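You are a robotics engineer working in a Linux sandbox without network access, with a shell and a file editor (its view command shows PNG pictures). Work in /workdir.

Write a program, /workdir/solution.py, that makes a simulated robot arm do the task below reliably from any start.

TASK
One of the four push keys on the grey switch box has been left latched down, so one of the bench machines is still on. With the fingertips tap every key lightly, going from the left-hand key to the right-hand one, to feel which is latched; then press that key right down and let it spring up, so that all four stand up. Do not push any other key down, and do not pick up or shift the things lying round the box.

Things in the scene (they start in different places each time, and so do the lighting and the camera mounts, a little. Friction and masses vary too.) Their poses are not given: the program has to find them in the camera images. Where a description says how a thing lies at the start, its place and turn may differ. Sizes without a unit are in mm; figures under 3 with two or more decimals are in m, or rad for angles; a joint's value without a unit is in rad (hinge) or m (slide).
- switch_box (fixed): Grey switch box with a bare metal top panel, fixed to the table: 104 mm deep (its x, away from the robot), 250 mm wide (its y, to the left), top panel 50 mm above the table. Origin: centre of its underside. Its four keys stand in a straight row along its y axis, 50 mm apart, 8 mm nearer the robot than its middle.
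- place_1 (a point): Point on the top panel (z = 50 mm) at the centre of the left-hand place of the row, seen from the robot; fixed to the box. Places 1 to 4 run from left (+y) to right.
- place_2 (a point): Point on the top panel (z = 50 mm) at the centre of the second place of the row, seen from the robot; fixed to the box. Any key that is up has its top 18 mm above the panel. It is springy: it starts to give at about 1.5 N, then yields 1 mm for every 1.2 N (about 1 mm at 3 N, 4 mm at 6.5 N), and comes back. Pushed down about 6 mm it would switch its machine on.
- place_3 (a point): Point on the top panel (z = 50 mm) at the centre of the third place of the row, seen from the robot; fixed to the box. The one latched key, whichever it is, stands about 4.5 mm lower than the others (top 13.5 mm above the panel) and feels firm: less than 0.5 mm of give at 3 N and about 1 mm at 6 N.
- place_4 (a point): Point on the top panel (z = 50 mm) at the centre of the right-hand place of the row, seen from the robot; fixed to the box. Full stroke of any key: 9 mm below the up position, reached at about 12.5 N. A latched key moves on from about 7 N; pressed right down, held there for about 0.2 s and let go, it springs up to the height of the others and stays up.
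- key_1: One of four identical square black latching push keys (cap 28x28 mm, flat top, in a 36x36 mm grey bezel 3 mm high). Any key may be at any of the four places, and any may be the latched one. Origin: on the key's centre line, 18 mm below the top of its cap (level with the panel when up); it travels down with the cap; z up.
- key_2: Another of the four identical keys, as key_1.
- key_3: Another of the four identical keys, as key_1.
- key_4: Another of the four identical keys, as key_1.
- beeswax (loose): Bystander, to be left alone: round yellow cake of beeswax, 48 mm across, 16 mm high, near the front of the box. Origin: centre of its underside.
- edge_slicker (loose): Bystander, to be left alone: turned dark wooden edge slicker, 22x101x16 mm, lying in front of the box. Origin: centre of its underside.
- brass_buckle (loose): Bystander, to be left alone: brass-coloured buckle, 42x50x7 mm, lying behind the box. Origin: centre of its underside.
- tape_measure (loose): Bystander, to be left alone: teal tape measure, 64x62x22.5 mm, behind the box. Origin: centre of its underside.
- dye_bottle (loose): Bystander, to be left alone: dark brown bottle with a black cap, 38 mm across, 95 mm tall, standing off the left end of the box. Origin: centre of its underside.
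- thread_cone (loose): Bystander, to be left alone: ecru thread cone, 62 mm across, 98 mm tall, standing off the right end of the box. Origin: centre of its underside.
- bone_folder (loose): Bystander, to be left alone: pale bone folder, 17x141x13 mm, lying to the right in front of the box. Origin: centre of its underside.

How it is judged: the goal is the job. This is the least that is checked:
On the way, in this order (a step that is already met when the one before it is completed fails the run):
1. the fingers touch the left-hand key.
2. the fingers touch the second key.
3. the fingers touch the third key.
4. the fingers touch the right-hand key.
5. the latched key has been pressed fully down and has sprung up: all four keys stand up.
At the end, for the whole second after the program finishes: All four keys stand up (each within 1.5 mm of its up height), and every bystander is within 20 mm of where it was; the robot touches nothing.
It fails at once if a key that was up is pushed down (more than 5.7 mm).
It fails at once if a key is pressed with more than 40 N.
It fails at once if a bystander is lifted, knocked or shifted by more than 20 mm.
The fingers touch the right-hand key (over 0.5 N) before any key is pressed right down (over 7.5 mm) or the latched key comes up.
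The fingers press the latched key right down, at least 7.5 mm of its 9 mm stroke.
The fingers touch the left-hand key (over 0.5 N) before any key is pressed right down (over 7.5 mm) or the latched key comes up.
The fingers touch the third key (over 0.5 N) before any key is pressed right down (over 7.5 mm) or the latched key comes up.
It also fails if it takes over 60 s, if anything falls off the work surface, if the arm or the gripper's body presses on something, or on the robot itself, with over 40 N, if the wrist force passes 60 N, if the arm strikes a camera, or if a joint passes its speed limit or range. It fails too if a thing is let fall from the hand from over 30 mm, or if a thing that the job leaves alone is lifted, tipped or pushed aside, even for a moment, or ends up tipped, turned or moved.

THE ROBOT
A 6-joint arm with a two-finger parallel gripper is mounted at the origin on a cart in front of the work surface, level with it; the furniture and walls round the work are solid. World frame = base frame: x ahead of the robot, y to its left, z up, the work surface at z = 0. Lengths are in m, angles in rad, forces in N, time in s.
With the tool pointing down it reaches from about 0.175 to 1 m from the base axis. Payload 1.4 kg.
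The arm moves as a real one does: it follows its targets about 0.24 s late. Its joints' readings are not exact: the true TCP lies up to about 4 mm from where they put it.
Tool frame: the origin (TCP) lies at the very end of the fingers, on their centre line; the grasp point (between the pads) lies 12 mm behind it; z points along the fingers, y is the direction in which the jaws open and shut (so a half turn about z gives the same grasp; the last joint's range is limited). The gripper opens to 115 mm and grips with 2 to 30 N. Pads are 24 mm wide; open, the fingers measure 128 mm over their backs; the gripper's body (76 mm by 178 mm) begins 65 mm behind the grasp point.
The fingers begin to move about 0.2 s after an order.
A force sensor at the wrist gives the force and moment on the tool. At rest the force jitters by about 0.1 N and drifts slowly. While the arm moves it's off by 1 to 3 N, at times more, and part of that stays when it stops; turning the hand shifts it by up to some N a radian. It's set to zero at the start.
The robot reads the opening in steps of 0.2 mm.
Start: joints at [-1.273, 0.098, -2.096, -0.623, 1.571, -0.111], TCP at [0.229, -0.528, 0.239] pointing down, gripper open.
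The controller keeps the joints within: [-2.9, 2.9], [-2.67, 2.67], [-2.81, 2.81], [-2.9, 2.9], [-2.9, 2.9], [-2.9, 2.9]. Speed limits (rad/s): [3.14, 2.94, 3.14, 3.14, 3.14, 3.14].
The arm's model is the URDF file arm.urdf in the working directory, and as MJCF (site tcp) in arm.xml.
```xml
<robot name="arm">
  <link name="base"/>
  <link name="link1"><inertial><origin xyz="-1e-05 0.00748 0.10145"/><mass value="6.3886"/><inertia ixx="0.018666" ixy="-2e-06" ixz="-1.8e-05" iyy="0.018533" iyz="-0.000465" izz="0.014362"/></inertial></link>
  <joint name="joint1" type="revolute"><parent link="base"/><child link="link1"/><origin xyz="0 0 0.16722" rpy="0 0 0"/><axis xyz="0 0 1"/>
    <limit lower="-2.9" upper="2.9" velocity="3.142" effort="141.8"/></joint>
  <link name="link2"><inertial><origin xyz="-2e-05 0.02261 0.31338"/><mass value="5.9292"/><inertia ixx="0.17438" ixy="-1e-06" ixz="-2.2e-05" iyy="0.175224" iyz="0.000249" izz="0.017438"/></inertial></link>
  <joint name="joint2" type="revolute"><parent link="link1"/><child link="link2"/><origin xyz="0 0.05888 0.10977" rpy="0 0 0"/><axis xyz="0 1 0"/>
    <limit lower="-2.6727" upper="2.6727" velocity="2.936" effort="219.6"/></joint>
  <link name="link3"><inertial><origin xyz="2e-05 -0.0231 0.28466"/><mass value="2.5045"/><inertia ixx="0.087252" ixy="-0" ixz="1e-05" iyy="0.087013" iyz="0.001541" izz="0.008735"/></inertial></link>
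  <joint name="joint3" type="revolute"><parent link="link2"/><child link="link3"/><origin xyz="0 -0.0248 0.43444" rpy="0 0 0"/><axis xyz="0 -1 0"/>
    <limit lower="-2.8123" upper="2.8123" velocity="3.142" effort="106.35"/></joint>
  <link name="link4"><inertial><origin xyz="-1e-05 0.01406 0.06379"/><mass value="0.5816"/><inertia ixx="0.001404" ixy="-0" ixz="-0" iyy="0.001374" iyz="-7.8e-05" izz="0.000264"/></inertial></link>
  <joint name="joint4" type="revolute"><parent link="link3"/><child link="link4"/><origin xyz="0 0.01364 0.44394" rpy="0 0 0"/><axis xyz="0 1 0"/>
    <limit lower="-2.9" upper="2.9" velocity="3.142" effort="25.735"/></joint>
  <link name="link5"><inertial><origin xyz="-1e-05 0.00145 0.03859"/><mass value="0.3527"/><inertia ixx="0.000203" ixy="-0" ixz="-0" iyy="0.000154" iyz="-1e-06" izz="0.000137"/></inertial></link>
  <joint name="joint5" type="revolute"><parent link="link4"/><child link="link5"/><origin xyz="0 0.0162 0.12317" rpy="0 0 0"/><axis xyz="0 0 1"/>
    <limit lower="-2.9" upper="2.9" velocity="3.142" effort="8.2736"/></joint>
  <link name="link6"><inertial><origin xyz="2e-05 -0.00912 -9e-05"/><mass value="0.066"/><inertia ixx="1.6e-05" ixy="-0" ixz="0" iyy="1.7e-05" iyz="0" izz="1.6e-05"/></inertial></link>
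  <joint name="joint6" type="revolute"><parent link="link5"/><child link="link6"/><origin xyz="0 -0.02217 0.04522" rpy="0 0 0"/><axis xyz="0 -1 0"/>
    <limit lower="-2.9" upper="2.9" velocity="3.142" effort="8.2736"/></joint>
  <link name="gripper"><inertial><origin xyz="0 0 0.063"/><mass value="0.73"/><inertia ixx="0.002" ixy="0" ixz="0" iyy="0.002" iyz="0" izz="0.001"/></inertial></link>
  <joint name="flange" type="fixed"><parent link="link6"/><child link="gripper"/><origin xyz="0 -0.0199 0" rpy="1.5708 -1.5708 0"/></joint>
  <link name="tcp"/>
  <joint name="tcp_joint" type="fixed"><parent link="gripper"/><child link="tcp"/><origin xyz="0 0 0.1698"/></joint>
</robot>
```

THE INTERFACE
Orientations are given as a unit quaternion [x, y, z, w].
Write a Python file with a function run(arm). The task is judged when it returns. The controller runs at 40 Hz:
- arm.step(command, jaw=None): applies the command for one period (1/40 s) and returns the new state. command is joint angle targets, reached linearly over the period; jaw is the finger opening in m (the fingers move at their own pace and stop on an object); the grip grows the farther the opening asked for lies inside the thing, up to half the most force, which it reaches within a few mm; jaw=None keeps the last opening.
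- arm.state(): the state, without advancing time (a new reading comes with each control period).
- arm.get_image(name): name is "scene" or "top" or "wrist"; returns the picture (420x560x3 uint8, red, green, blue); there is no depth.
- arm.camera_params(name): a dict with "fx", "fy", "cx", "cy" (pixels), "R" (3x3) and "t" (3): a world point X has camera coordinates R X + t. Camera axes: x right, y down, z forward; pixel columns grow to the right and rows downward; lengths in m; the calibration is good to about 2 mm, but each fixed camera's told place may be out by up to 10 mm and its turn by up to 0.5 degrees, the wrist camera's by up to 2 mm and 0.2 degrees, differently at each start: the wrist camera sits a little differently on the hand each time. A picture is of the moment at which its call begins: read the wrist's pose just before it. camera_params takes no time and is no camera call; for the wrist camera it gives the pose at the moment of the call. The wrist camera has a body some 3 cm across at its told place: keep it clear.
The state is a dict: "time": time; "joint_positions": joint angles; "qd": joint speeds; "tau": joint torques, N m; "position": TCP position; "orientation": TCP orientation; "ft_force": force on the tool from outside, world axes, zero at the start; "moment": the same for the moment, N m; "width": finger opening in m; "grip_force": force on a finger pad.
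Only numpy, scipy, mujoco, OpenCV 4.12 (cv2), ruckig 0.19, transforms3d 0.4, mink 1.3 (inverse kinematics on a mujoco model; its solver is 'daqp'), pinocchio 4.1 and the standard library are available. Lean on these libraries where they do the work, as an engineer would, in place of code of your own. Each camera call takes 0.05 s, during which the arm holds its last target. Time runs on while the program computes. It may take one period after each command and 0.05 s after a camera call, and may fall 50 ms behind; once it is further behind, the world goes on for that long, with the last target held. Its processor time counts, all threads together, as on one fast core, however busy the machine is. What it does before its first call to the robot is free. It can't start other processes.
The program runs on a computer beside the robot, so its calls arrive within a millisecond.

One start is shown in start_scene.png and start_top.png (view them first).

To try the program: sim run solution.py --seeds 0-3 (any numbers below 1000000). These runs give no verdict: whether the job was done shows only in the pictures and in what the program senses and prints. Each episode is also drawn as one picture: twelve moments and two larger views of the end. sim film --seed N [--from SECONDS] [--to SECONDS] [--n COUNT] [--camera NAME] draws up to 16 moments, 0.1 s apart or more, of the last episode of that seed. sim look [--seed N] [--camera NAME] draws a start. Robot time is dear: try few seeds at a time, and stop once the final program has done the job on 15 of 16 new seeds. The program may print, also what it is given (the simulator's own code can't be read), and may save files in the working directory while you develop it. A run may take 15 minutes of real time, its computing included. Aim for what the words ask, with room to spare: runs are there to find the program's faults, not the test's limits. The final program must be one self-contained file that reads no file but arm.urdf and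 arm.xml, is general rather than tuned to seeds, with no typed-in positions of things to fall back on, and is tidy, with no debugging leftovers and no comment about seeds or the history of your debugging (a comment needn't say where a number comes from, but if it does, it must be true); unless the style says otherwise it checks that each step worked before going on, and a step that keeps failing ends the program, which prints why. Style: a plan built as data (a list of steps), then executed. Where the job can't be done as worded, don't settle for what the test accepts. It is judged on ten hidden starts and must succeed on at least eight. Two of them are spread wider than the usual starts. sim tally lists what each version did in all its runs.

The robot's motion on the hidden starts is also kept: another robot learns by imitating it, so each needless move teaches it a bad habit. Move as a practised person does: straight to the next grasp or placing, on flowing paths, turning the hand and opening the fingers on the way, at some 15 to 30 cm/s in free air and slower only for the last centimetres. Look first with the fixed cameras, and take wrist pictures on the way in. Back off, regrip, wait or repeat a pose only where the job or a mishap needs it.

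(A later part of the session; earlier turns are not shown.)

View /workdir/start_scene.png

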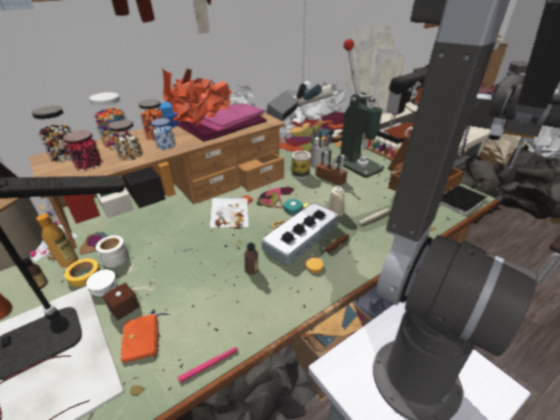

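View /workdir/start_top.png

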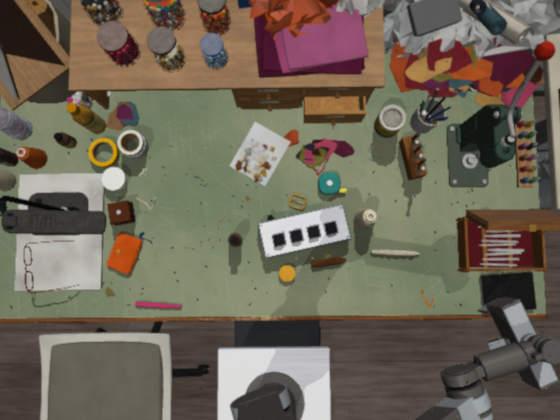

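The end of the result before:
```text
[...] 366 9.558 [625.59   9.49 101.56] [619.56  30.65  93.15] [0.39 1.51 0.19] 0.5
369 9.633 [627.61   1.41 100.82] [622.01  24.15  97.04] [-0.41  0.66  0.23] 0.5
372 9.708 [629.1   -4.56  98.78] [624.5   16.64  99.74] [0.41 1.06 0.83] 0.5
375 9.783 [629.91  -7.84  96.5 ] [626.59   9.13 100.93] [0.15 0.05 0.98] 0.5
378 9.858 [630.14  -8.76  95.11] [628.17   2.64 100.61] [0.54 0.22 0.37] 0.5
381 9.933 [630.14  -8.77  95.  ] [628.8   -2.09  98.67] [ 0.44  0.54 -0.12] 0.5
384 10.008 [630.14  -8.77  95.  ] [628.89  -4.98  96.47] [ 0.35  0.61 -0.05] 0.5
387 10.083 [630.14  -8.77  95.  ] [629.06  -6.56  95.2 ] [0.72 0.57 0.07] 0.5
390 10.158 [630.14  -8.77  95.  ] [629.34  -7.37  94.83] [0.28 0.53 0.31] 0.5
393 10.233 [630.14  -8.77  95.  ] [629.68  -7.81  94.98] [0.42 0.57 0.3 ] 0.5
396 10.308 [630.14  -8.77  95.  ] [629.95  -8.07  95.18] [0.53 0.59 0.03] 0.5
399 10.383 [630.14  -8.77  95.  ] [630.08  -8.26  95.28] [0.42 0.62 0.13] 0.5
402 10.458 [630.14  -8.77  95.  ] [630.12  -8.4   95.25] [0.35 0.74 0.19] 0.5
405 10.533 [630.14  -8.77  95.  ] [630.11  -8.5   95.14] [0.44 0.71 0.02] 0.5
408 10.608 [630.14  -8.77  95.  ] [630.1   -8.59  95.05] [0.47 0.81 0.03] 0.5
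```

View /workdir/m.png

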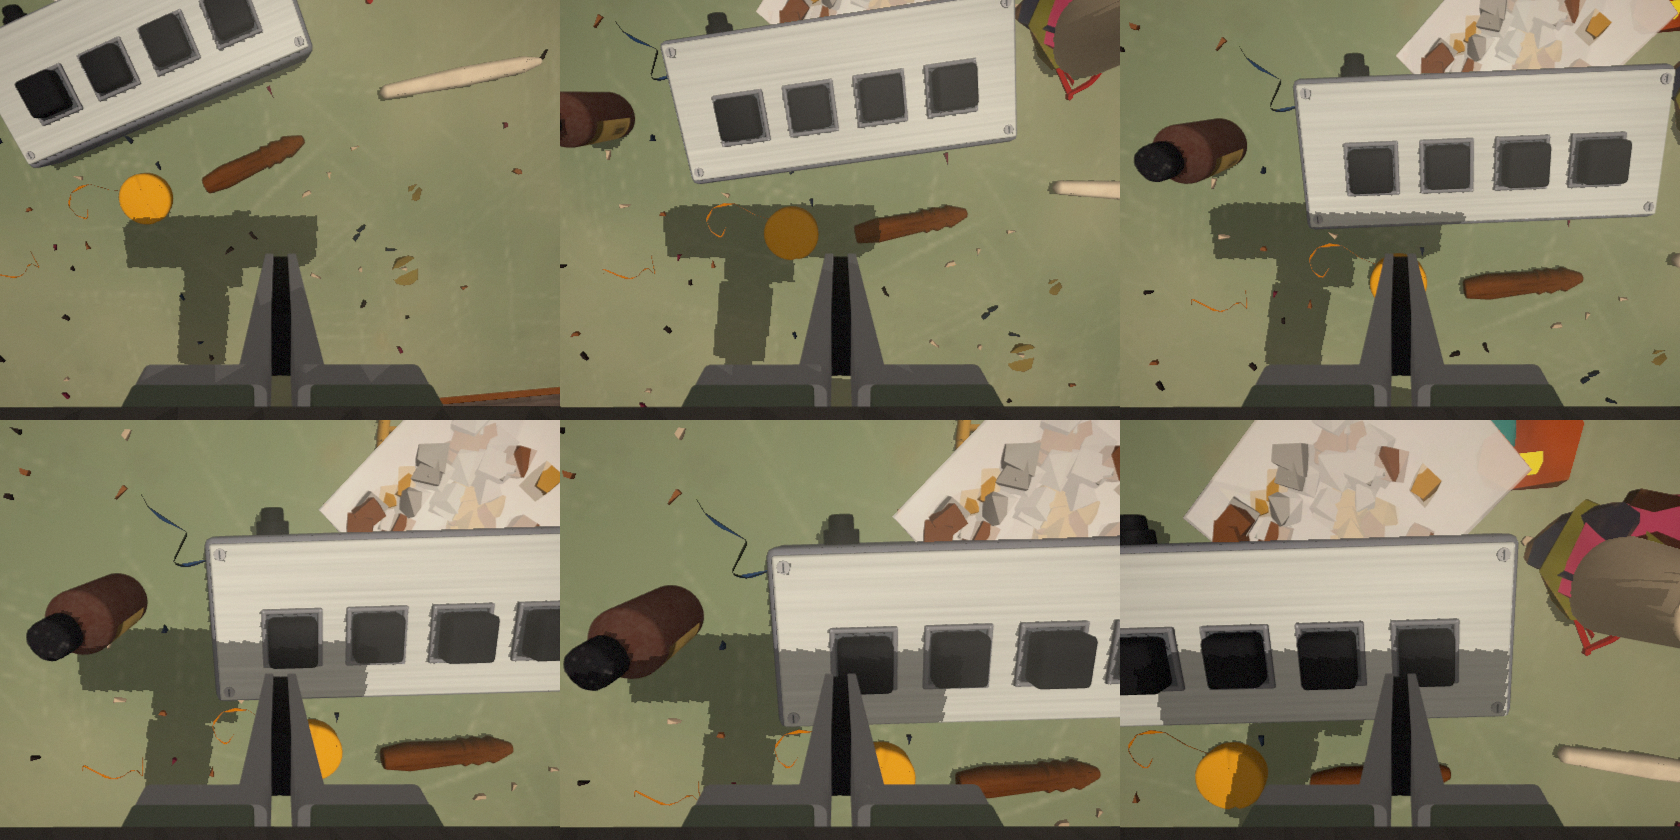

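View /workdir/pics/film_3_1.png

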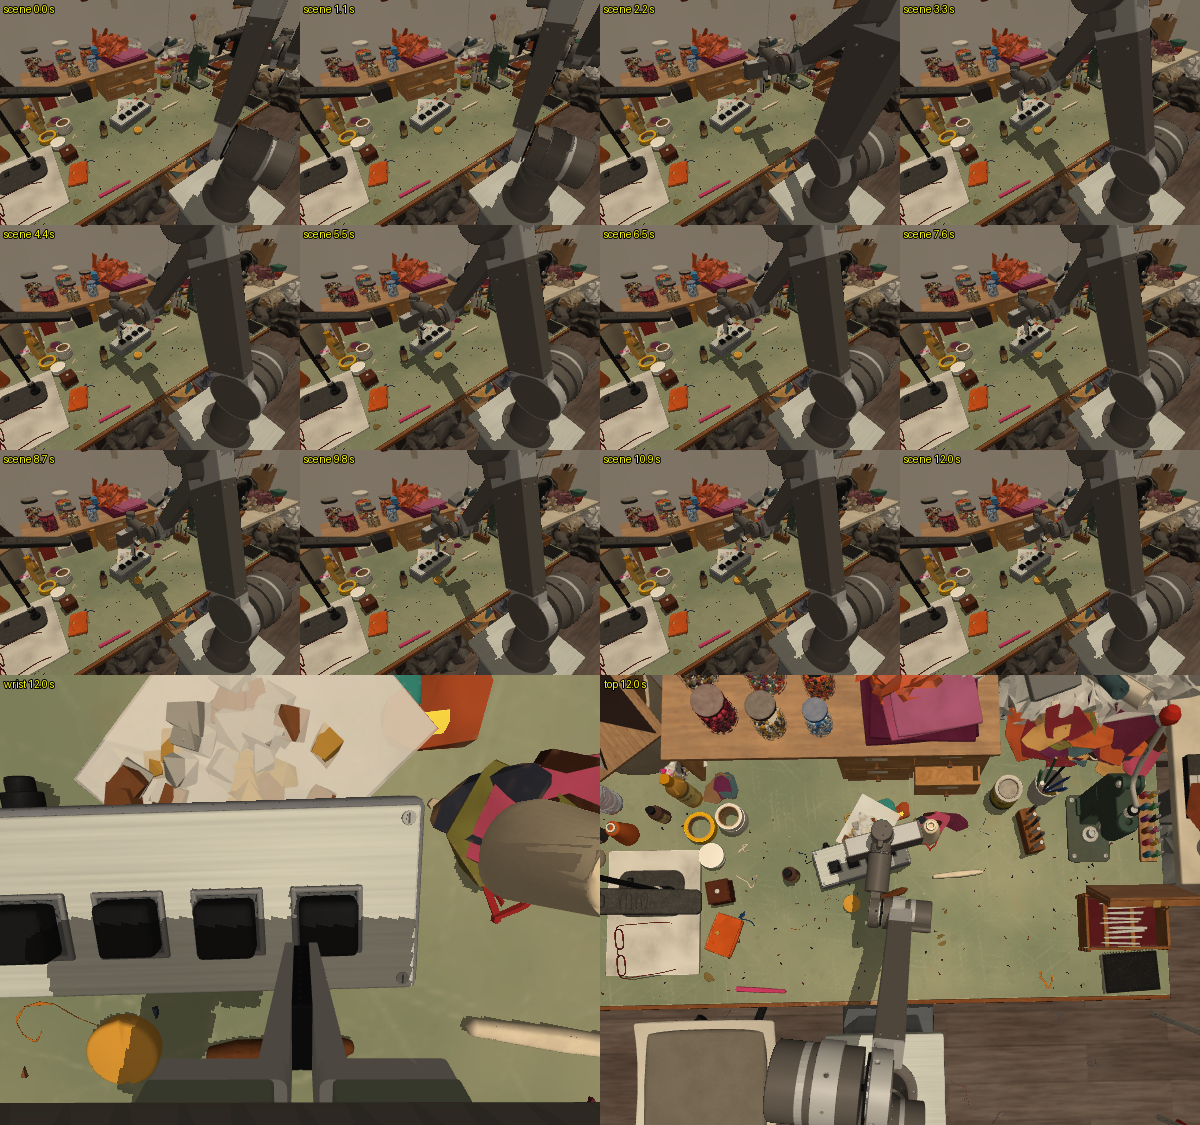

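```bash
cd /workdir; cat > solution.py <<'E'
"""Tap the four keys of the switch box from left to right, then release the latched one.

The top camera finds the row of keys and a wrist picture taken on the way in refines it.
The shut fingertips then feel each key's height and firmness; the low, firm key is pressed.
Units are m, rad, N and s.
"""
from dataclasses import dataclass

import cv2
import mink
import mujoco
import numpy as np
from ruckig import InputParameter, Ruckig, Trajectory
from scipy.interpolate import BPoly
from scipy.spatial.transform import Rotation

DT = 1 / 40
UP = np.array([0.0, 0.0, 1.0])

# The switch box.
KEY_OFFSETS = np.array([0.075, 0.025, -0.025, -0.075])  # along the row, left to right
CAP = 0.028
KEY_TOP = 0.068
CAP_MIDDLE = 0.060   # height at which a cap's outline is centred, from any viewpoint
LATCH_DROP = 0.0045
STROKE = 0.009

# Motion.
CRUISE_SPEED = 0.28
ACCELERATION = 0.7
JERK = 6.0
TAP_SPEED = 0.005
PRESS_SPEED = 0.012
RELEASE_SPEED = 0.02
HOP_RISE = 0.016
HEIGHT_DOUBT = 0.005  # of the fingertips' height, until a key has been touched
TAP_GAP = 0.002       # above a felt height, where the slow approach begins

# Touch.
TOUCH_FORCE = 1.0
BOTTOM_FORCE = 15.0


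class StepFailed(Exception):
    """A step's check did not pass."""


# ---------------------------------------------------------------- vision

@dataclass
class Row:
    """The row of keys: its middle on the table plane and the turn of the box."""
    middle: np.ndarray
    yaw: float

    def point(self, across, along, z):
        """World points from coordinates in the box's axes, measured from the row's middle."""
        c, s = np.cos(self.yaw), np.sin(self.yaw)
        x = self.middle[0] + c * across - s * along
        y = self.middle[1] + s * across + c * along
        return np.stack(np.broadcast_arrays(x, y, z), axis=-1)

    def key(self, index, z):
        return self.point(0.0, KEY_OFFSETS[index], z)


def project(camera, points):
    seen = points @ camera["R"].T + camera["t"]
    return seen[..., :2] / seen[..., 2:] * [camera["fx"], camera["fy"]] + [camera["cx"], camera["cy"]]


def log_plan(grey, camera, grid):
    """Log brightness of the picture at a grid of world points."""
    pixels = project(camera, grid).astype(np.float32)
    return cv2.remap(np.log(grey.astype(np.float32) + 10), pixels, None, cv2.INTER_LINEAR,
                     borderMode=cv2.BORDER_REPLICATE)


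def shifted(plan, cells):
    """The plan as seen from (rows, columns) further on."""
    move = np.float32([[1, 0, -cells[1]], [0, 1, -cells[0]]])
    return cv2.warpAffine(plan, move, plan.shape[::-1], flags=cv2.INTER_NEAREST,
                          borderMode=cv2.BORDER_REPLICATE)


def find_row(image, camera):
    """Search the bench for four evenly spaced black squares on a light panel."""
    cell = 0.003
    xs, ys = np.arange(0.2, 0.9, cell), np.arange(-0.5, 0.5, cell)
    grid = Row(np.zeros(2), 0.0).point(xs[:, None], ys, CAP_MIDDLE)
    inside = cv2.blur(log_plan(image.max(axis=2), camera, grid), (5, 5))
    around = cv2.blur(log_plan(image.min(axis=2), camera, grid), (3, 3))
    best_score, best = 0.0, None
    for yaw in np.radians(np.arange(-60, 61, 3)):
        across = np.array([np.cos(yaw), np.sin(yaw)]) / cell
        along = np.array([-np.sin(yaw), np.cos(yaw)]) / cell
        sides = (0.028 * across, -0.028 * across, 0.025 * along, -0.025 * along)
        contrast = sum(shifted(around, side) for side in sides) / 4 - inside
        keys = np.array([shifted(contrast, offset * along) for offset in KEY_OFFSETS])
        score = (keys.min(axis=0) + keys.mean(axis=0)) / 2
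        i, j = np.unravel_index(score.argmax(), score.shape)
        if score[i, j] > best_score:
            best_score, best = score[i, j], Row(np.array([xs[i], ys[j]]), yaw)
    if best_score < 0.5:
        raise StepFailed("no row of four keys in the picture")
    return best


def refine_row(image, camera, row):
    """Find each cap near its expected place in a close picture and fit the row to them."""
    cell, reach, play = 0.001, 30, 8  # the row may be `reach` cells off, each cap `play` more
    across, along = np.arange(-60, 61) * cell, np.arange(-135, 136) * cell
    plan = log_plan(image.max(axis=2), camera, row.point(across[:, None], along, CAP_MIDDLE))
    side = round(CAP / cell) + 1
    template = np.pad(np.zeros((side, side), np.float32), 7, constant_values=1)
    half = len(template) // 2
    match = np.pad(cv2.matchTemplate(plan, template, cv2.TM_CCOEFF_NORMED), half)

    def peak(scores):
        return np.array(np.unravel_index(scores.argmax(), scores.shape)) - len(scores) // 2

    def window(centre, radius):
        i, j = centre
        return match[i - radius:i + radius + 1, j - radius:j + radius + 1]

    expected = np.array(match.shape) // 2 + np.outer(np.round(KEY_OFFSETS / cell), [0, 1]).astype(int)
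    expected += peak(sum(window(centre, reach) for centre in expected))
    i, j = np.transpose([centre + peak(window(centre, play)) for centre in expected])
    caps = row.point(across[i], along[j], CAP_MIDDLE)[:, :2]
    step, middle = np.polyfit(KEY_OFFSETS, caps, 1)
    misfit = np.abs(caps - middle - np.outer(KEY_OFFSETS, step)).max()
    if match[i, j].min() < 0.5 or misfit > 0.003 or abs(np.linalg.norm(step) - 1) > 0.06:
        raise StepFailed("the wrist picture does not show the four keys in a row")
    return Row(middle, np.arctan2(-step[0], step[1]))


def row_in_view(camera, row):
    """Whether the whole row lies in the wrist picture, clear of the fingers."""
    corners = row.point(np.array([[-0.025], [0.025]]), np.array([-0.11, 0.11]), CAP_MIDDLE)
    pixels = project(camera, corners)
    return bool(np.all((pixels > 10) & (pixels < [550, 250])))


# ---------------------------------------------------------------- motion

class Hand:
    """The shut fingertips, pointing down, moved through the arm's inverse kinematics."""

    def __init__(self, arm):
        self.ik = mink.Configuration(mujoco.MjModel.from_xml_path("arm.xml"))
        self.ik_task = mink.FrameTask("tcp", "site", position_cost=1.0, orientation_cost=1.0)
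        self.arm = arm
        self.state = arm.state()
        self.ik.update(np.array(self.state["joint_positions"]))
        self.target = np.array(self.state["position"])
        self.velocity = np.zeros(3)
        x_axis = Rotation.from_quat(self.state["orientation"]).apply([1, 0, 0])
        self.yaw = np.arctan2(x_axis[1], x_axis[0])
        self.trace = []  # (height, upward force) in each period

    @property
    def height(self):
        return self.state["position"][2]

    @property
    def force(self):
        return self.state["ft_force"][2]

    def step(self, target):
        """Command one period."""
        turn = mink.SO3.from_rpy_radians(np.pi, 0.0, self.yaw)
        self.ik_task.set_target(mink.SE3.from_rotation_and_translation(turn, target))
        for _ in range(2):
            self.ik.integrate_inplace(mink.solve_ik(self.ik, [self.ik_task], 1.0, "daqp", 1e-8), 1.0)
        self.velocity = (target - self.target) / DT
        self.target = target
        self.state = self.arm.step(self.ik.q, jaw=0.0)
        self.trace.append((self.height, self.force))

    def creep(self, upward_speed):
        self.step(self.target + UP * upward_speed * DT)

    def hold(self, seconds):
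        for _ in range(round(seconds / DT)):
            self.step(self.target)

    def sweep(self, controls, yaw, end_speed=0.0, until=lambda: False):
        """Follow a Bezier curve from the present target, turning to `yaw` on the way."""
        points = BPoly(np.array([self.target, *controls])[:, None], [0, 1])(np.linspace(0, 1, 400))
        lengths = np.r_[0, np.cumsum(np.linalg.norm(np.diff(points, axis=0), axis=1))]
        limits, timing = InputParameter(1), Trajectory(1)
        limits.current_position, limits.target_position = [0.0], [lengths[-1]]
        limits.current_velocity, limits.target_velocity = [np.linalg.norm(self.velocity)], [end_speed]
        limits.max_velocity, limits.max_acceleration, limits.max_jerk = [CRUISE_SPEED], [ACCELERATION], [JERK]
        Ruckig(1).calculate(limits, timing)
        start_yaw = self.yaw
        for t in np.linspace(0, timing.duration, int(np.ceil(timing.duration / DT)) + 1)[1:]:
            done = timing.at_time(t)[0][0]
            self.yaw = start_yaw + (yaw - start_yaw) * np.sin(np.pi / 2 * min(1, 1.25 * done / lengths[-1]))
            self.step(np.array([np.interp(done, lengths, axis) for axis in points.T]))
            if until():
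                return
E
cat > dev/t1.py <<'E'
import sys; sys.path.insert(0,'.')
from solution import *
import pickle,glob,time
np.set_printoptions(precision=2,suppress=True,linewidth=200)
for f in sorted(glob.glob('dev/g_*.pkl')):
    d=pickle.load(open(f,'rb')); t=time.process_time(); r=find_row(d['top'],d['top_p']); print(r.middle*1e3,r.yaw,time.process_time()-t)
log,pics,b=pickle.load(open('dev/e1.pkl','rb'))
row=Row(np.array(b[:2]),b[2])
for s,c,im in pics:
    t=time.process_time()
    try: r=refine_row(im,c,row); print(r.middle*1e3,np.degrees(r.yaw),row_in_view(c,row),time.process_time()-t)
    except StepFailed as e: print(e,row_in_view(c,row))
# lamp head
d=pickle.load(open(sorted(glob.glob('dev/g_*.pkl'))[0],'rb'))
cv2.imwrite('m.png',cv2.resize(np.hstack([d['top'],d['scene']])[...,::-1],None,fx=1.6,fy=1.6))
E
python3 dev/t1.py
```

View /workdir/m.png

```text
[611.  64.] 0.2617993877991494 0.06987033000000009
[ 479. -188.] -0.3141592653589793 0.06274895000000003
[618.48  55.57] 15.033278780751369 False 0.010662410000000122
[618.24  55.51] 15.594301940958196 True 0.008030179999999998
[617.94  54.66] 15.811120792190787 True 0.008307499999999912
the wrist picture does not show the four keys in a row False
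the wrist picture does not show the four keys in a row False
[617.27  53.2 ] 14.933453526664064 False 0.00833926000000007
```

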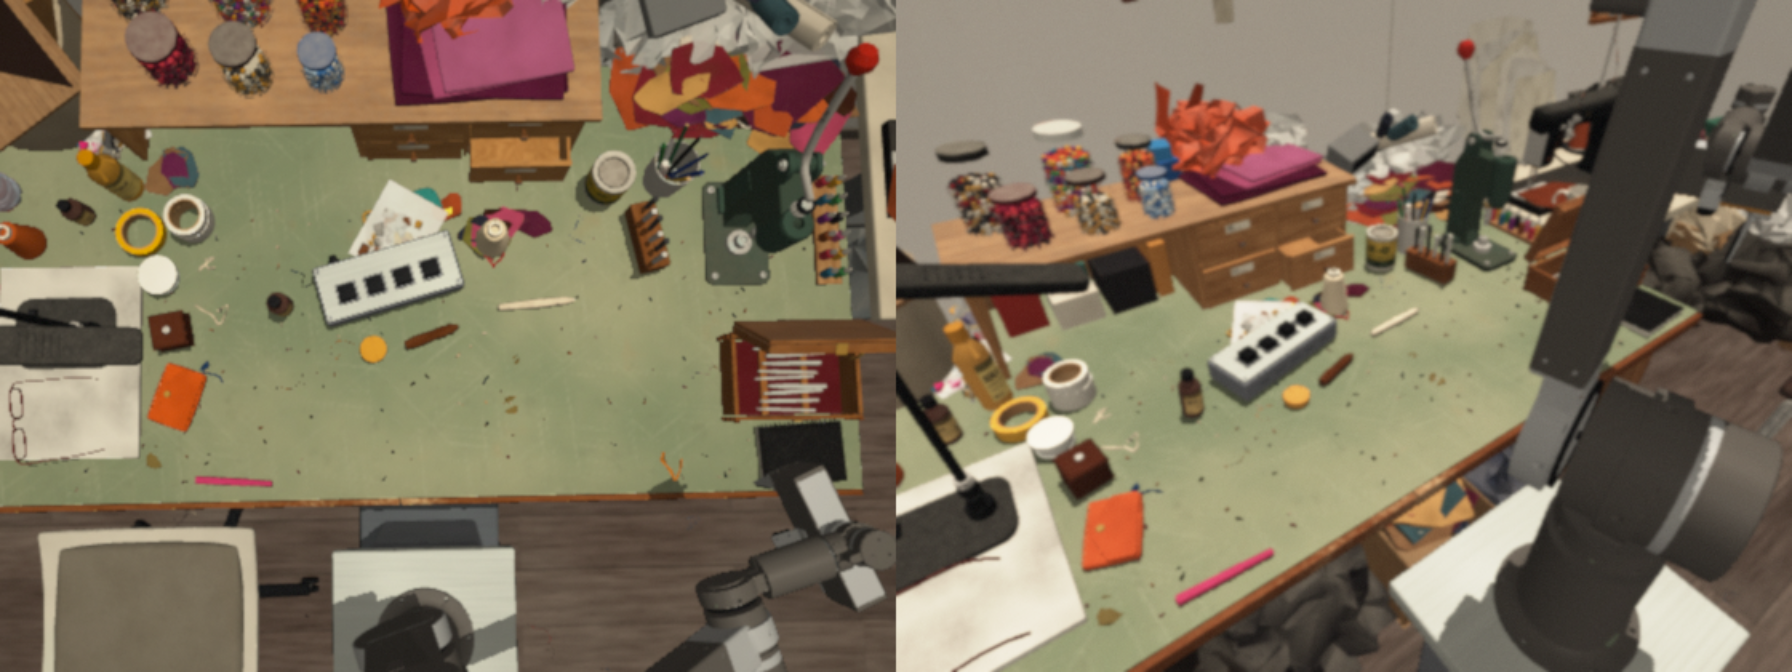

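```bash
cd /workdir; cp solution.py dev/head.py; cat > dev/tail.py <<'E'


# ---------------------------------------------------------------- the job

class Job:
    def __init__(self, arm):
        self.arm = arm
        self.hand = Hand(arm)
        self.tops={}

    def go(self):
        hand=self.hand
        camera = self.arm.camera_params("top")
        self.row = find_row(self.arm.get_image("top"), camera)
        goal = self.row.key(0, KEY_TOP + HEIGHT_DOUBT)
        over = self.row.key(0, hand.target[2])
        hand.sweep([(hand.target+over)/2, over, over, goal], self.row.yaw, TAP_SPEED, until=lambda: np.linalg.norm(hand.state['position'][:2]-goal[:2])<.12 and row_in_view(self.arm.camera_params('wrist'), self.row))
        print(hand.state['time'],hand.state['position'],hand.target,goal)
        camera = self.arm.camera_params("wrist")
        self.row = refine_row(self.arm.get_image("wrist"), camera, self.row)
        goal = self.row.key(0, KEY_TOP + HEIGHT_DOUBT)
        span=np.linalg.norm(goal-hand.target)
        hand.sweep([hand.target+hand.velocity/np.linalg.norm(hand.velocity)*span/3, goal+UP*span/3, goal], self.row.yaw, TAP_SPEED)
        for k in range(4):
            if k:
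                top=max(self.tops.values())+(LATCH_DROP if k==1 else 0)
                goal=self.row.key(k,top+TAP_GAP)
                hand.sweep([hand.target+UP*HOP_RISE,goal+UP*HOP_RISE,goal],self.row.yaw,TAP_SPEED)
            n=len(hand.trace)-8
            for i in range(200):
                hand.creep(-TAP_SPEED)
                if i>8 and hand.force-np.median([f for _,f in hand.trace[n:]])>TOUCH_FORCE: break
            self.tops[k]=hand.height
            hand.target=np.r_[hand.target[:2],hand.height-.0008]
            hand.hold(.5)
        print(self.tops)
        k=min(self.tops,key=self.tops.get)
        goal=self.row.key(k,self.tops[k]+TAP_GAP)
        hand.sweep([hand.target+UP*HOP_RISE,goal+UP*HOP_RISE,goal],self.row.yaw,PRESS_SPEED)
        for i in range(200):
            hand.creep(-PRESS_SPEED if hand.target[2]>self.tops[k]-.004 else -.004)
            if hand.force>14: break
        hand.hold(.6)
        for i in range(30): hand.creep(RELEASE_SPEED)
        hand.sweep([hand.target+UP*.05],self.row.yaw)
        hand.hold(.3)
def run(arm):
    Job(arm).go()
E
cat > dev/wrap.py <<'E'

_run=run
class _Spy:
    def __init__(s,a): s.a=a; s.log=[]; s.pics=[]; s.hand=None
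    def __getattr__(s,n): return getattr(s.a,n)
    def step(s,q,jaw=None):
        st=s.a.step(q,jaw); s.log.append((np.array(q),st)); return st
    def get_image(s,n):
        c=s.a.camera_params(n); st=s.a.state(); im=s.a.get_image(n); s.pics.append((n,st,c,im)); return im
def run(arm):
    import pickle,time
    spy=_Spy(arm)
    try: _run(spy)
    finally:
        f=f'/workdir/dev/log_{time.time():.3f}.pkl'; print(f)
        pickle.dump((spy.log,spy.pics),open(f,'wb'))
E
cat > dev/show.py <<'E'
import sys,glob,pickle,numpy as np,mujoco
np.set_printoptions(precision=2,suppress=True,linewidth=200)
f=sys.argv[1] if sys.argv[1]!='-' else sorted(glob.glob('dev/log_*'))[-1]
log,pics=pickle.load(open(f,'rb'))
m=mujoco.MjModel.from_xml_path('arm.xml');d=mujoco.MjData(m)
t0,t1,k=float(sys.argv[2]),float(sys.argv[3]),int(sys.argv[4])
for q,s in log[::k]:
    if t0<=s['time']<=t1:
        d.qpos[:]=q;mujoco.mj_kinematics(m,d);c=d.site_xpos[0]*1e3;p=s['position']*1e3
        print('%.2f c%.2f z%.2f e%.1f F%.2f'%(s['time'],c[2],p[2],np.linalg.norm(c[:2]-p[:2]),s['ft_force'][2]))
E
cat dev/head.py dev/tail.py dev/wrap.py > dev/e2.py; sim run dev/e2.py --seeds 1; python3 dev/show.py - 3.2 30 2 | paste - - - 
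```

```text
seed 1: ran (18.12 s)
  peaks (forces smoothed over 0.04 s; joint_speed as a share of its limit): {'wrist_N': 30.17, 'joint_speed': 0.21}
  printed:
    2.825 [0.53454855 0.0318979  0.22455755] [0.56440578 0.08680792 0.2092352 ] [0.59158857 0.13644444 0.073     ]
    {0: np.float64(0.06997344885458273), 1: np.float64(0.06510478471916654), 2: np.float64(0.07000264528258332), 3: np.float64(0.07004254618381497)}
    /workdir/dev/log_1799213232.032.pkl
seed 1 drawn, picture: /workdir/pics/film_4_1.png
1 run
3.23 c132.09 z187.02 e24.8 F-0.29	3.27 c119.42 z176.42 e20.0 F-0.27	3.33 c108.01 z164.76 e15.7 F-0.35
3.38 c98.20 z152.53 e12.0 F-0.43	3.42 c90.03 z140.19 e9.1 F0.21	3.48 c83.50 z128.26 e6.8 F-0.17
3.52 c78.63 z117.14 e5.2 F-0.72	3.58 c75.40 z107.16 e4.1 F-1.03	3.62 c73.75 z98.53 e3.3 F-1.51
3.67 c73.14 z91.38 e2.9 F-1.13	3.73 c72.88 z85.82 e2.6 F-1.11	3.77 c72.63 z81.89 e2.1 F-0.59
3.83 c72.38 z79.36 e1.5 F-0.65	3.88 c72.13 z77.83 e0.9 F-0.40	3.92 c71.87 z76.86 e0.4 F-0.18
3.98 c71.63 z76.14 e0.2 F-0.16	4.03 c71.38 z75.47 e0.4 F0.02	4.08 c71.13 z74.78 e0.4 F-0.09
4.12 c70.87 z74.08 e0.4 F-0.07	4.17 c70.63 z73.39 e0.4 F0.07	4.22 c70.37 z72.76 e0.3 F-0.26
4.28 c70.13 z72.19 e0.3 F-0.05	4.33 c69.87 z71.69 e0.2 F0.03	4.38 c69.63 z71.25 e0.2 F0.14
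4.42 c69.37 z70.87 e0.2 F0.08	4.47 c69.13 z70.52 e0.2 F-0.04	4.53 c68.88 z70.22 e0.2 F-0.07
4.58 c68.63 z69.97 e0.2 F1.46	4.62 c69.17 z69.74 e0.2 F1.87	4.67 c69.17 z69.55 e0.2 F1.95
4.72 c69.17 z69.45 e0.2 F2.18	4.78 c69.17 z69.41 e0.2 F2.29	4.83 c69.17 z69.40 e0.2 F2.21
4.88 c69.17 z69.39 e0.2 F2.30	4.92 c69.17 z69.38 e0.2 F2.26	4.97 c69.17 z69.36 e0.2 F2.34
5.03 c69.17 z69.34 e0.2 F2.35	5.08 c69.17 z69.32 e0.2 F2.36	5.12 c69.29 z69.31 e0.2 F2.50
5.17 c70.11 z69.29 e0.3 F2.45	5.22 c72.22 z69.29 e0.8 F2.48	5.28 c75.43 z69.29 e2.9 F2.56
5.33 c78.87 z69.48 e7.2 F2.03	5.38 c81.91 z70.22 e12.8 F-0.48	5.42 c84.13 z71.63 e18.7 F-0.76
5.47 c85.29 z74.01 e24.0 F-0.31	5.53 c85.25 z76.96 e27.4 F0.49	5.58 c83.94 z79.89 e28.4 F0.12
5.62 c81.52 z82.24 e26.5 F0.33	5.67 c78.86 z83.62 e21.9 F0.23	5.72 c77.23 z84.00 e16.3 F0.00
5.78 c76.61 z83.36 e11.4 F0.05	5.83 c76.35 z81.89 e7.7 F-0.09	5.88 c76.10 z80.13 e5.1 F-0.02
5.92 c75.85 z78.46 e3.5 F-0.47	5.97 c75.60 z77.18 e2.5 F-0.20	6.03 c75.35 z76.40 e1.9 F-0.13
6.08 c75.10 z76.01 e1.5 F0.29	6.12 c74.85 z75.86 e1.1 F-0.04	6.17 c74.60 z75.77 e0.9 F0.06
6.22 c74.35 z75.65 e0.7 F0.12	6.28 c74.10 z75.47 e0.6 F0.18	6.33 c73.85 z75.22 e0.5 F-0.11
6.38 c73.60 z74.93 e0.4 F-0.02	6.42 c73.35 z74.64 e0.3 F0.17	6.47 c73.10 z74.34 e0.2 F-0.09
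6.53 c72.85 z74.06 e0.2 F0.05	6.58 c72.60 z73.78 e0.1 F0.16	6.62 c72.35 z73.52 e0.1 F0.07
6.67 c72.10 z73.27 e0.0 F0.10	6.72 c71.85 z73.01 e0.0 F0.30	6.78 c71.60 z72.77 e0.0 F0.12
6.83 c71.35 z72.52 e0.0 F0.10	6.88 c71.10 z72.27 e0.0 F0.13	6.92 c70.85 z72.02 e0.1 F0.07
6.97 c70.60 z71.77 e0.1 F0.24	7.03 c70.35 z71.53 e0.1 F0.25	7.08 c70.10 z71.28 e0.1 F0.33
7.12 c69.85 z71.03 e0.1 F0.37	7.17 c69.60 z70.78 e0.1 F0.06	7.22 c69.35 z70.54 e0.1 F-0.02
7.28 c69.10 z70.29 e0.1 F0.02	7.33 c68.85 z70.04 e0.1 F0.21	7.38 c68.60 z69.79 e0.1 F0.26
7.42 c68.35 z69.55 e0.1 F0.19	7.47 c68.10 z69.30 e0.1 F0.37	7.53 c67.85 z69.05 e0.1 F0.12
7.58 c67.60 z68.81 e0.1 F0.23	7.62 c67.35 z68.56 e0.1 F0.08	7.67 c67.10 z68.31 e0.1 F0.16
7.72 c66.85 z68.06 e0.1 F0.25	7.78 c66.60 z67.81 e0.1 F0.42	7.83 c66.35 z67.57 e0.1 F0.54
7.88 c66.10 z67.32 e0.1 F0.17	7.92 c65.85 z67.07 e0.1 F0.31	7.97 c65.60 z66.82 e0.1 F0.35
8.03 c65.35 z66.57 e0.1 F0.30	8.07 c65.10 z66.32 e0.1 F0.43	8.12 c64.85 z66.07 e0.1 F0.36
8.18 c64.60 z65.82 e0.1 F0.45	8.22 c64.35 z65.57 e0.1 F0.31	8.28 c64.10 z65.32 e0.1 F0.29
8.32 c63.85 z65.10 e0.2 F1.85	8.38 c64.30 z64.92 e0.2 F3.76	8.43 c64.30 z64.80 e0.2 F4.45
8.47 c64.30 z64.75 e0.2 F4.69	8.53 c64.30 z64.74 e0.2 F4.83	8.57 c64.30 z64.72 e0.2 F4.97
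8.62 c64.30 z64.70 e0.2 F5.23	8.68 c64.30 z64.67 e0.2 F5.43	8.72 c64.30 z64.64 e0.2 F5.60
8.78 c64.30 z64.63 e0.2 F5.62	8.82 c64.30 z64.63 e0.2 F5.77	8.88 c64.42 z64.63 e0.2 F5.77
8.93 c65.24 z64.63 e0.2 F5.74	8.97 c67.36 z64.63 e0.6 F5.69	9.03 c70.57 z64.63 e2.7 F5.65
9.07 c74.04 z64.79 e7.0 F3.51	9.12 c77.13 z65.23 e12.8 F0.17	9.18 c79.40 z66.28 e19.0 F-0.27
9.22 c80.63 z68.44 e24.4 F-0.03	9.28 c80.66 z71.39 e27.8 F-0.09	9.32 c79.40 z74.49 e28.8 F0.30
9.38 c77.02 z77.11 e26.7 F0.10	9.43 c74.36 z78.73 e22.1 F0.25	9.47 c72.73 z79.40 e16.4 F0.16
9.53 c72.11 z78.96 e11.4 F0.21	9.57 c71.85 z77.41 e7.7 F0.82	9.62 c71.60 z75.51 e5.2 F0.53
9.68 c71.35 z73.79 e3.6 F-0.23	9.72 c71.10 z72.50 e2.7 F-0.06	9.78 c70.85 z71.74 e2.1 F0.35
9.82 c70.60 z71.40 e1.6 F0.25	9.88 c70.35 z71.29 e1.2 F0.18	9.93 c70.10 z71.24 e0.9 F0.02
9.97 c69.85 z71.15 e0.7 F-0.12	10.03 c69.60 z70.97 e0.6 F-0.03	10.07 c69.35 z70.72 e0.5 F0.10
10.12 c69.10 z70.43 e0.4 F0.29	10.18 c68.85 z70.12 e0.3 F0.29	10.22 c69.20 z69.88 e0.3 F1.93
10.28 c69.20 z69.65 e0.3 F2.08	10.32 c69.20 z69.50 e0.3 F2.32	10.38 c69.20 z69.42 e0.3 F2.33
10.43 c69.20 z69.38 e0.3 F2.46	10.47 c69.20 z69.37 e0.3 F2.38	10.53 c69.20 z69.35 e0.3 F2.45
10.57 c69.20 z69.33 e0.3 F2.47	10.62 c69.20 z69.32 e0.2 F2.34	10.68 c69.20 z69.32 e0.2 F2.46
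10.72 c69.22 z69.32 e0.2 F2.35	10.78 c69.59 z69.32 e0.2 F2.41	10.82 c71.00 z69.32 e0.4 F2.44
10.88 c73.71 z69.32 e1.6 F2.46	10.93 c76.93 z69.39 e4.8 F2.10	10.97 c79.77 z69.82 e10.1 F1.66
11.03 c81.74 z70.79 e16.0 F-0.24	11.07 c82.65 z72.59 e21.8 F0.45	11.12 c82.40 z75.08 e26.1 F-0.38
11.18 c80.98 z77.68 e28.2 F0.51	11.22 c78.56 z79.81 e27.3 F0.40	11.28 c75.66 z81.18 e23.7 F0.29
11.32 c73.41 z81.77 e18.3 F0.39	11.38 c72.36 z81.06 e13.0 F0.86	11.43 c72.00 z79.11 e8.9 F-0.44
11.47 c71.75 z76.74 e6.0 F-0.47	11.53 c71.50 z74.58 e4.2 F-0.38	11.57 c71.25 z72.95 e3.1 F-0.21
11.62 c71.00 z71.98 e2.4 F-0.24	11.68 c70.75 z71.57 e1.8 F-0.22	11.72 c70.50 z71.48 e1.4 F0.01
11.78 c70.25 z71.47 e1.0 F-0.16	11.82 c70.00 z71.42 e0.8 F-0.02	11.88 c69.75 z71.26 e0.6 F0.10
11.93 c69.50 z71.01 e0.5 F0.11	11.97 c69.25 z70.69 e0.4 F0.10	12.03 c69.00 z70.36 e0.3 F0.00
12.07 c68.75 z70.04 e0.3 F1.51	12.12 c69.24 z69.80 e0.3 F1.77	12.18 c69.24 z69.60 e0.3 F2.09
12.22 c69.24 z69.49 e0.3 F2.42	12.28 c69.24 z69.44 e0.3 F2.28	12.32 c69.24 z69.42 e0.3 F2.39
12.38 c69.24 z69.41 e0.3 F2.36	12.43 c69.24 z69.39 e0.3 F2.52	12.47 c69.24 z69.37 e0.3 F2.58
12.53 c69.24 z69.34 e0.2 F2.62	12.57 c69.24 z69.31 e0.2 F2.73	12.62 c69.36 z69.30 e0.2 F2.59
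12.68 c70.20 z69.32 e0.1 F2.79	12.72 c72.14 z69.34 e1.1 F2.65	12.78 c74.46 z69.34 e4.3 F2.60
12.82 c76.50 z69.56 e9.5 F2.04	12.88 c78.14 z70.40 e16.4 F0.02	12.93 c79.35 z71.70 e23.6 F0.51
12.97 c80.06 z73.41 e30.7 F0.63	13.03 c80.21 z75.25 e37.0 F0.47	13.07 c79.78 z76.92 e41.7 F0.19
13.12 c78.81 z78.18 e44.3 F0.91	13.18 c77.37 z78.84 e44.4 F0.93	13.22 c75.59 z79.11 e42.2 F0.58
13.28 c73.51 z78.89 e38.1 F0.24	13.32 c71.24 z78.11 e32.5 F-0.21	13.38 c69.15 z76.97 e25.9 F0.04
13.43 c67.81 z75.87 e19.2 F-0.33	13.47 c67.10 z74.48 e13.6 F0.32	13.53 c66.50 z72.78 e9.3 F-0.59
13.57 c65.90 z71.02 e6.4 F0.10	13.62 c65.30 z69.43 e4.4 F-0.09	13.68 c64.70 z68.15 e3.2 F-0.01
13.72 c64.10 z67.18 e2.4 F-0.30	13.78 c63.50 z66.42 e1.9 F-0.14	13.82 c62.90 z65.80 e1.5 F-0.49
13.88 c62.30 z65.22 e1.2 F-0.03	13.93 c61.70 z64.77 e1.2 F4.85	13.97 c61.10 z64.36 e1.2 F7.16
14.03 c60.70 z63.93 e1.2 F7.32	14.07 c60.50 z63.48 e1.2 F9.58	14.12 c60.30 z63.03 e1.2 F10.06
14.18 c60.10 z62.60 e1.2 F10.85	14.22 c59.90 z62.24 e1.2 F11.21	14.28 c59.70 z61.93 e1.2 F11.43
14.32 c59.50 z61.67 e1.2 F11.68	14.38 c59.30 z61.44 e1.2 F11.98	14.43 c59.10 z61.22 e1.2 F12.00
14.47 c58.90 z61.02 e1.2 F12.18	14.53 c58.70 z60.89 e1.2 F15.83	14.57 c58.70 z60.87 e1.2 F19.96
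14.62 c58.70 z60.86 e1.2 F20.17	14.68 c58.70 z60.85 e1.2 F21.04	14.72 c58.70 z60.85 e1.2 F22.41
14.78 c58.70 z60.84 e1.2 F22.96	14.82 c58.70 z60.84 e1.3 F23.36	14.88 c58.70 z60.84 e1.3 F23.52
14.93 c58.70 z60.84 e1.3 F23.79	14.97 c58.70 z60.84 e1.3 F23.93	15.03 c58.70 z60.84 e1.3 F23.90
15.07 c58.70 z60.84 e1.3 F23.98	15.12 c58.70 z60.84 e1.3 F24.08	15.18 c59.70 z60.84 e1.3 F24.09
15.22 c60.70 z60.84 e1.3 F24.08	15.28 c61.70 z60.84 e1.3 F24.03	15.32 c62.70 z60.85 e1.2 F21.98
15.38 c63.70 z60.91 e1.2 F12.85	15.43 c64.70 z61.21 e1.2 F12.05	15.47 c65.70 z61.73 e1.2 F11.16
15.53 c66.70 z62.46 e1.2 F10.06	15.57 c67.70 z63.31 e1.2 F8.82	15.62 c68.70 z64.22 e1.2 F7.67
15.68 c69.70 z65.13 e1.2 F6.68	15.72 c70.70 z66.03 e1.2 F5.48	15.78 c71.70 z66.93 e1.2 F4.08
15.82 c72.70 z67.83 e1.2 F3.24	15.88 c73.70 z68.72 e1.0 F2.47	15.93 c74.79 z69.59 e0.7 F1.47
15.97 c76.56 z70.32 e0.4 F-0.13	16.02 c79.67 z71.19 e0.5 F0.03	16.07 c84.43 z72.41 e0.6 F-0.44
16.12 c90.63 z74.02 e0.8 F-0.61	16.18 c97.66 z76.29 e1.0 F-0.23	16.23 c104.83 z79.55 e1.2 F-0.57
16.27 c111.46 z84.05 e1.2 F-0.69	16.32 c116.86 z89.70 e0.9 F-0.23	16.38 c120.65 z96.12 e0.4 F0.10
16.43 c122.79 z102.71 e0.3 F0.18	16.48 c123.59 z108.84 e0.8 F-0.52	16.52 c123.70 z113.95 e1.1 F-0.18
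16.57 c123.70 z117.70 e1.2 F0.17	16.62 c123.70 z120.05 e1.1 F0.47	16.68 c123.70 z121.25 e0.8 F0.32
16.73 c123.70 z121.70 e0.4 F0.11	16.77 c123.70 z121.80 e0.1 F-0.07	16.82 c123.70 z121.83 e0.3 F-0.23
```

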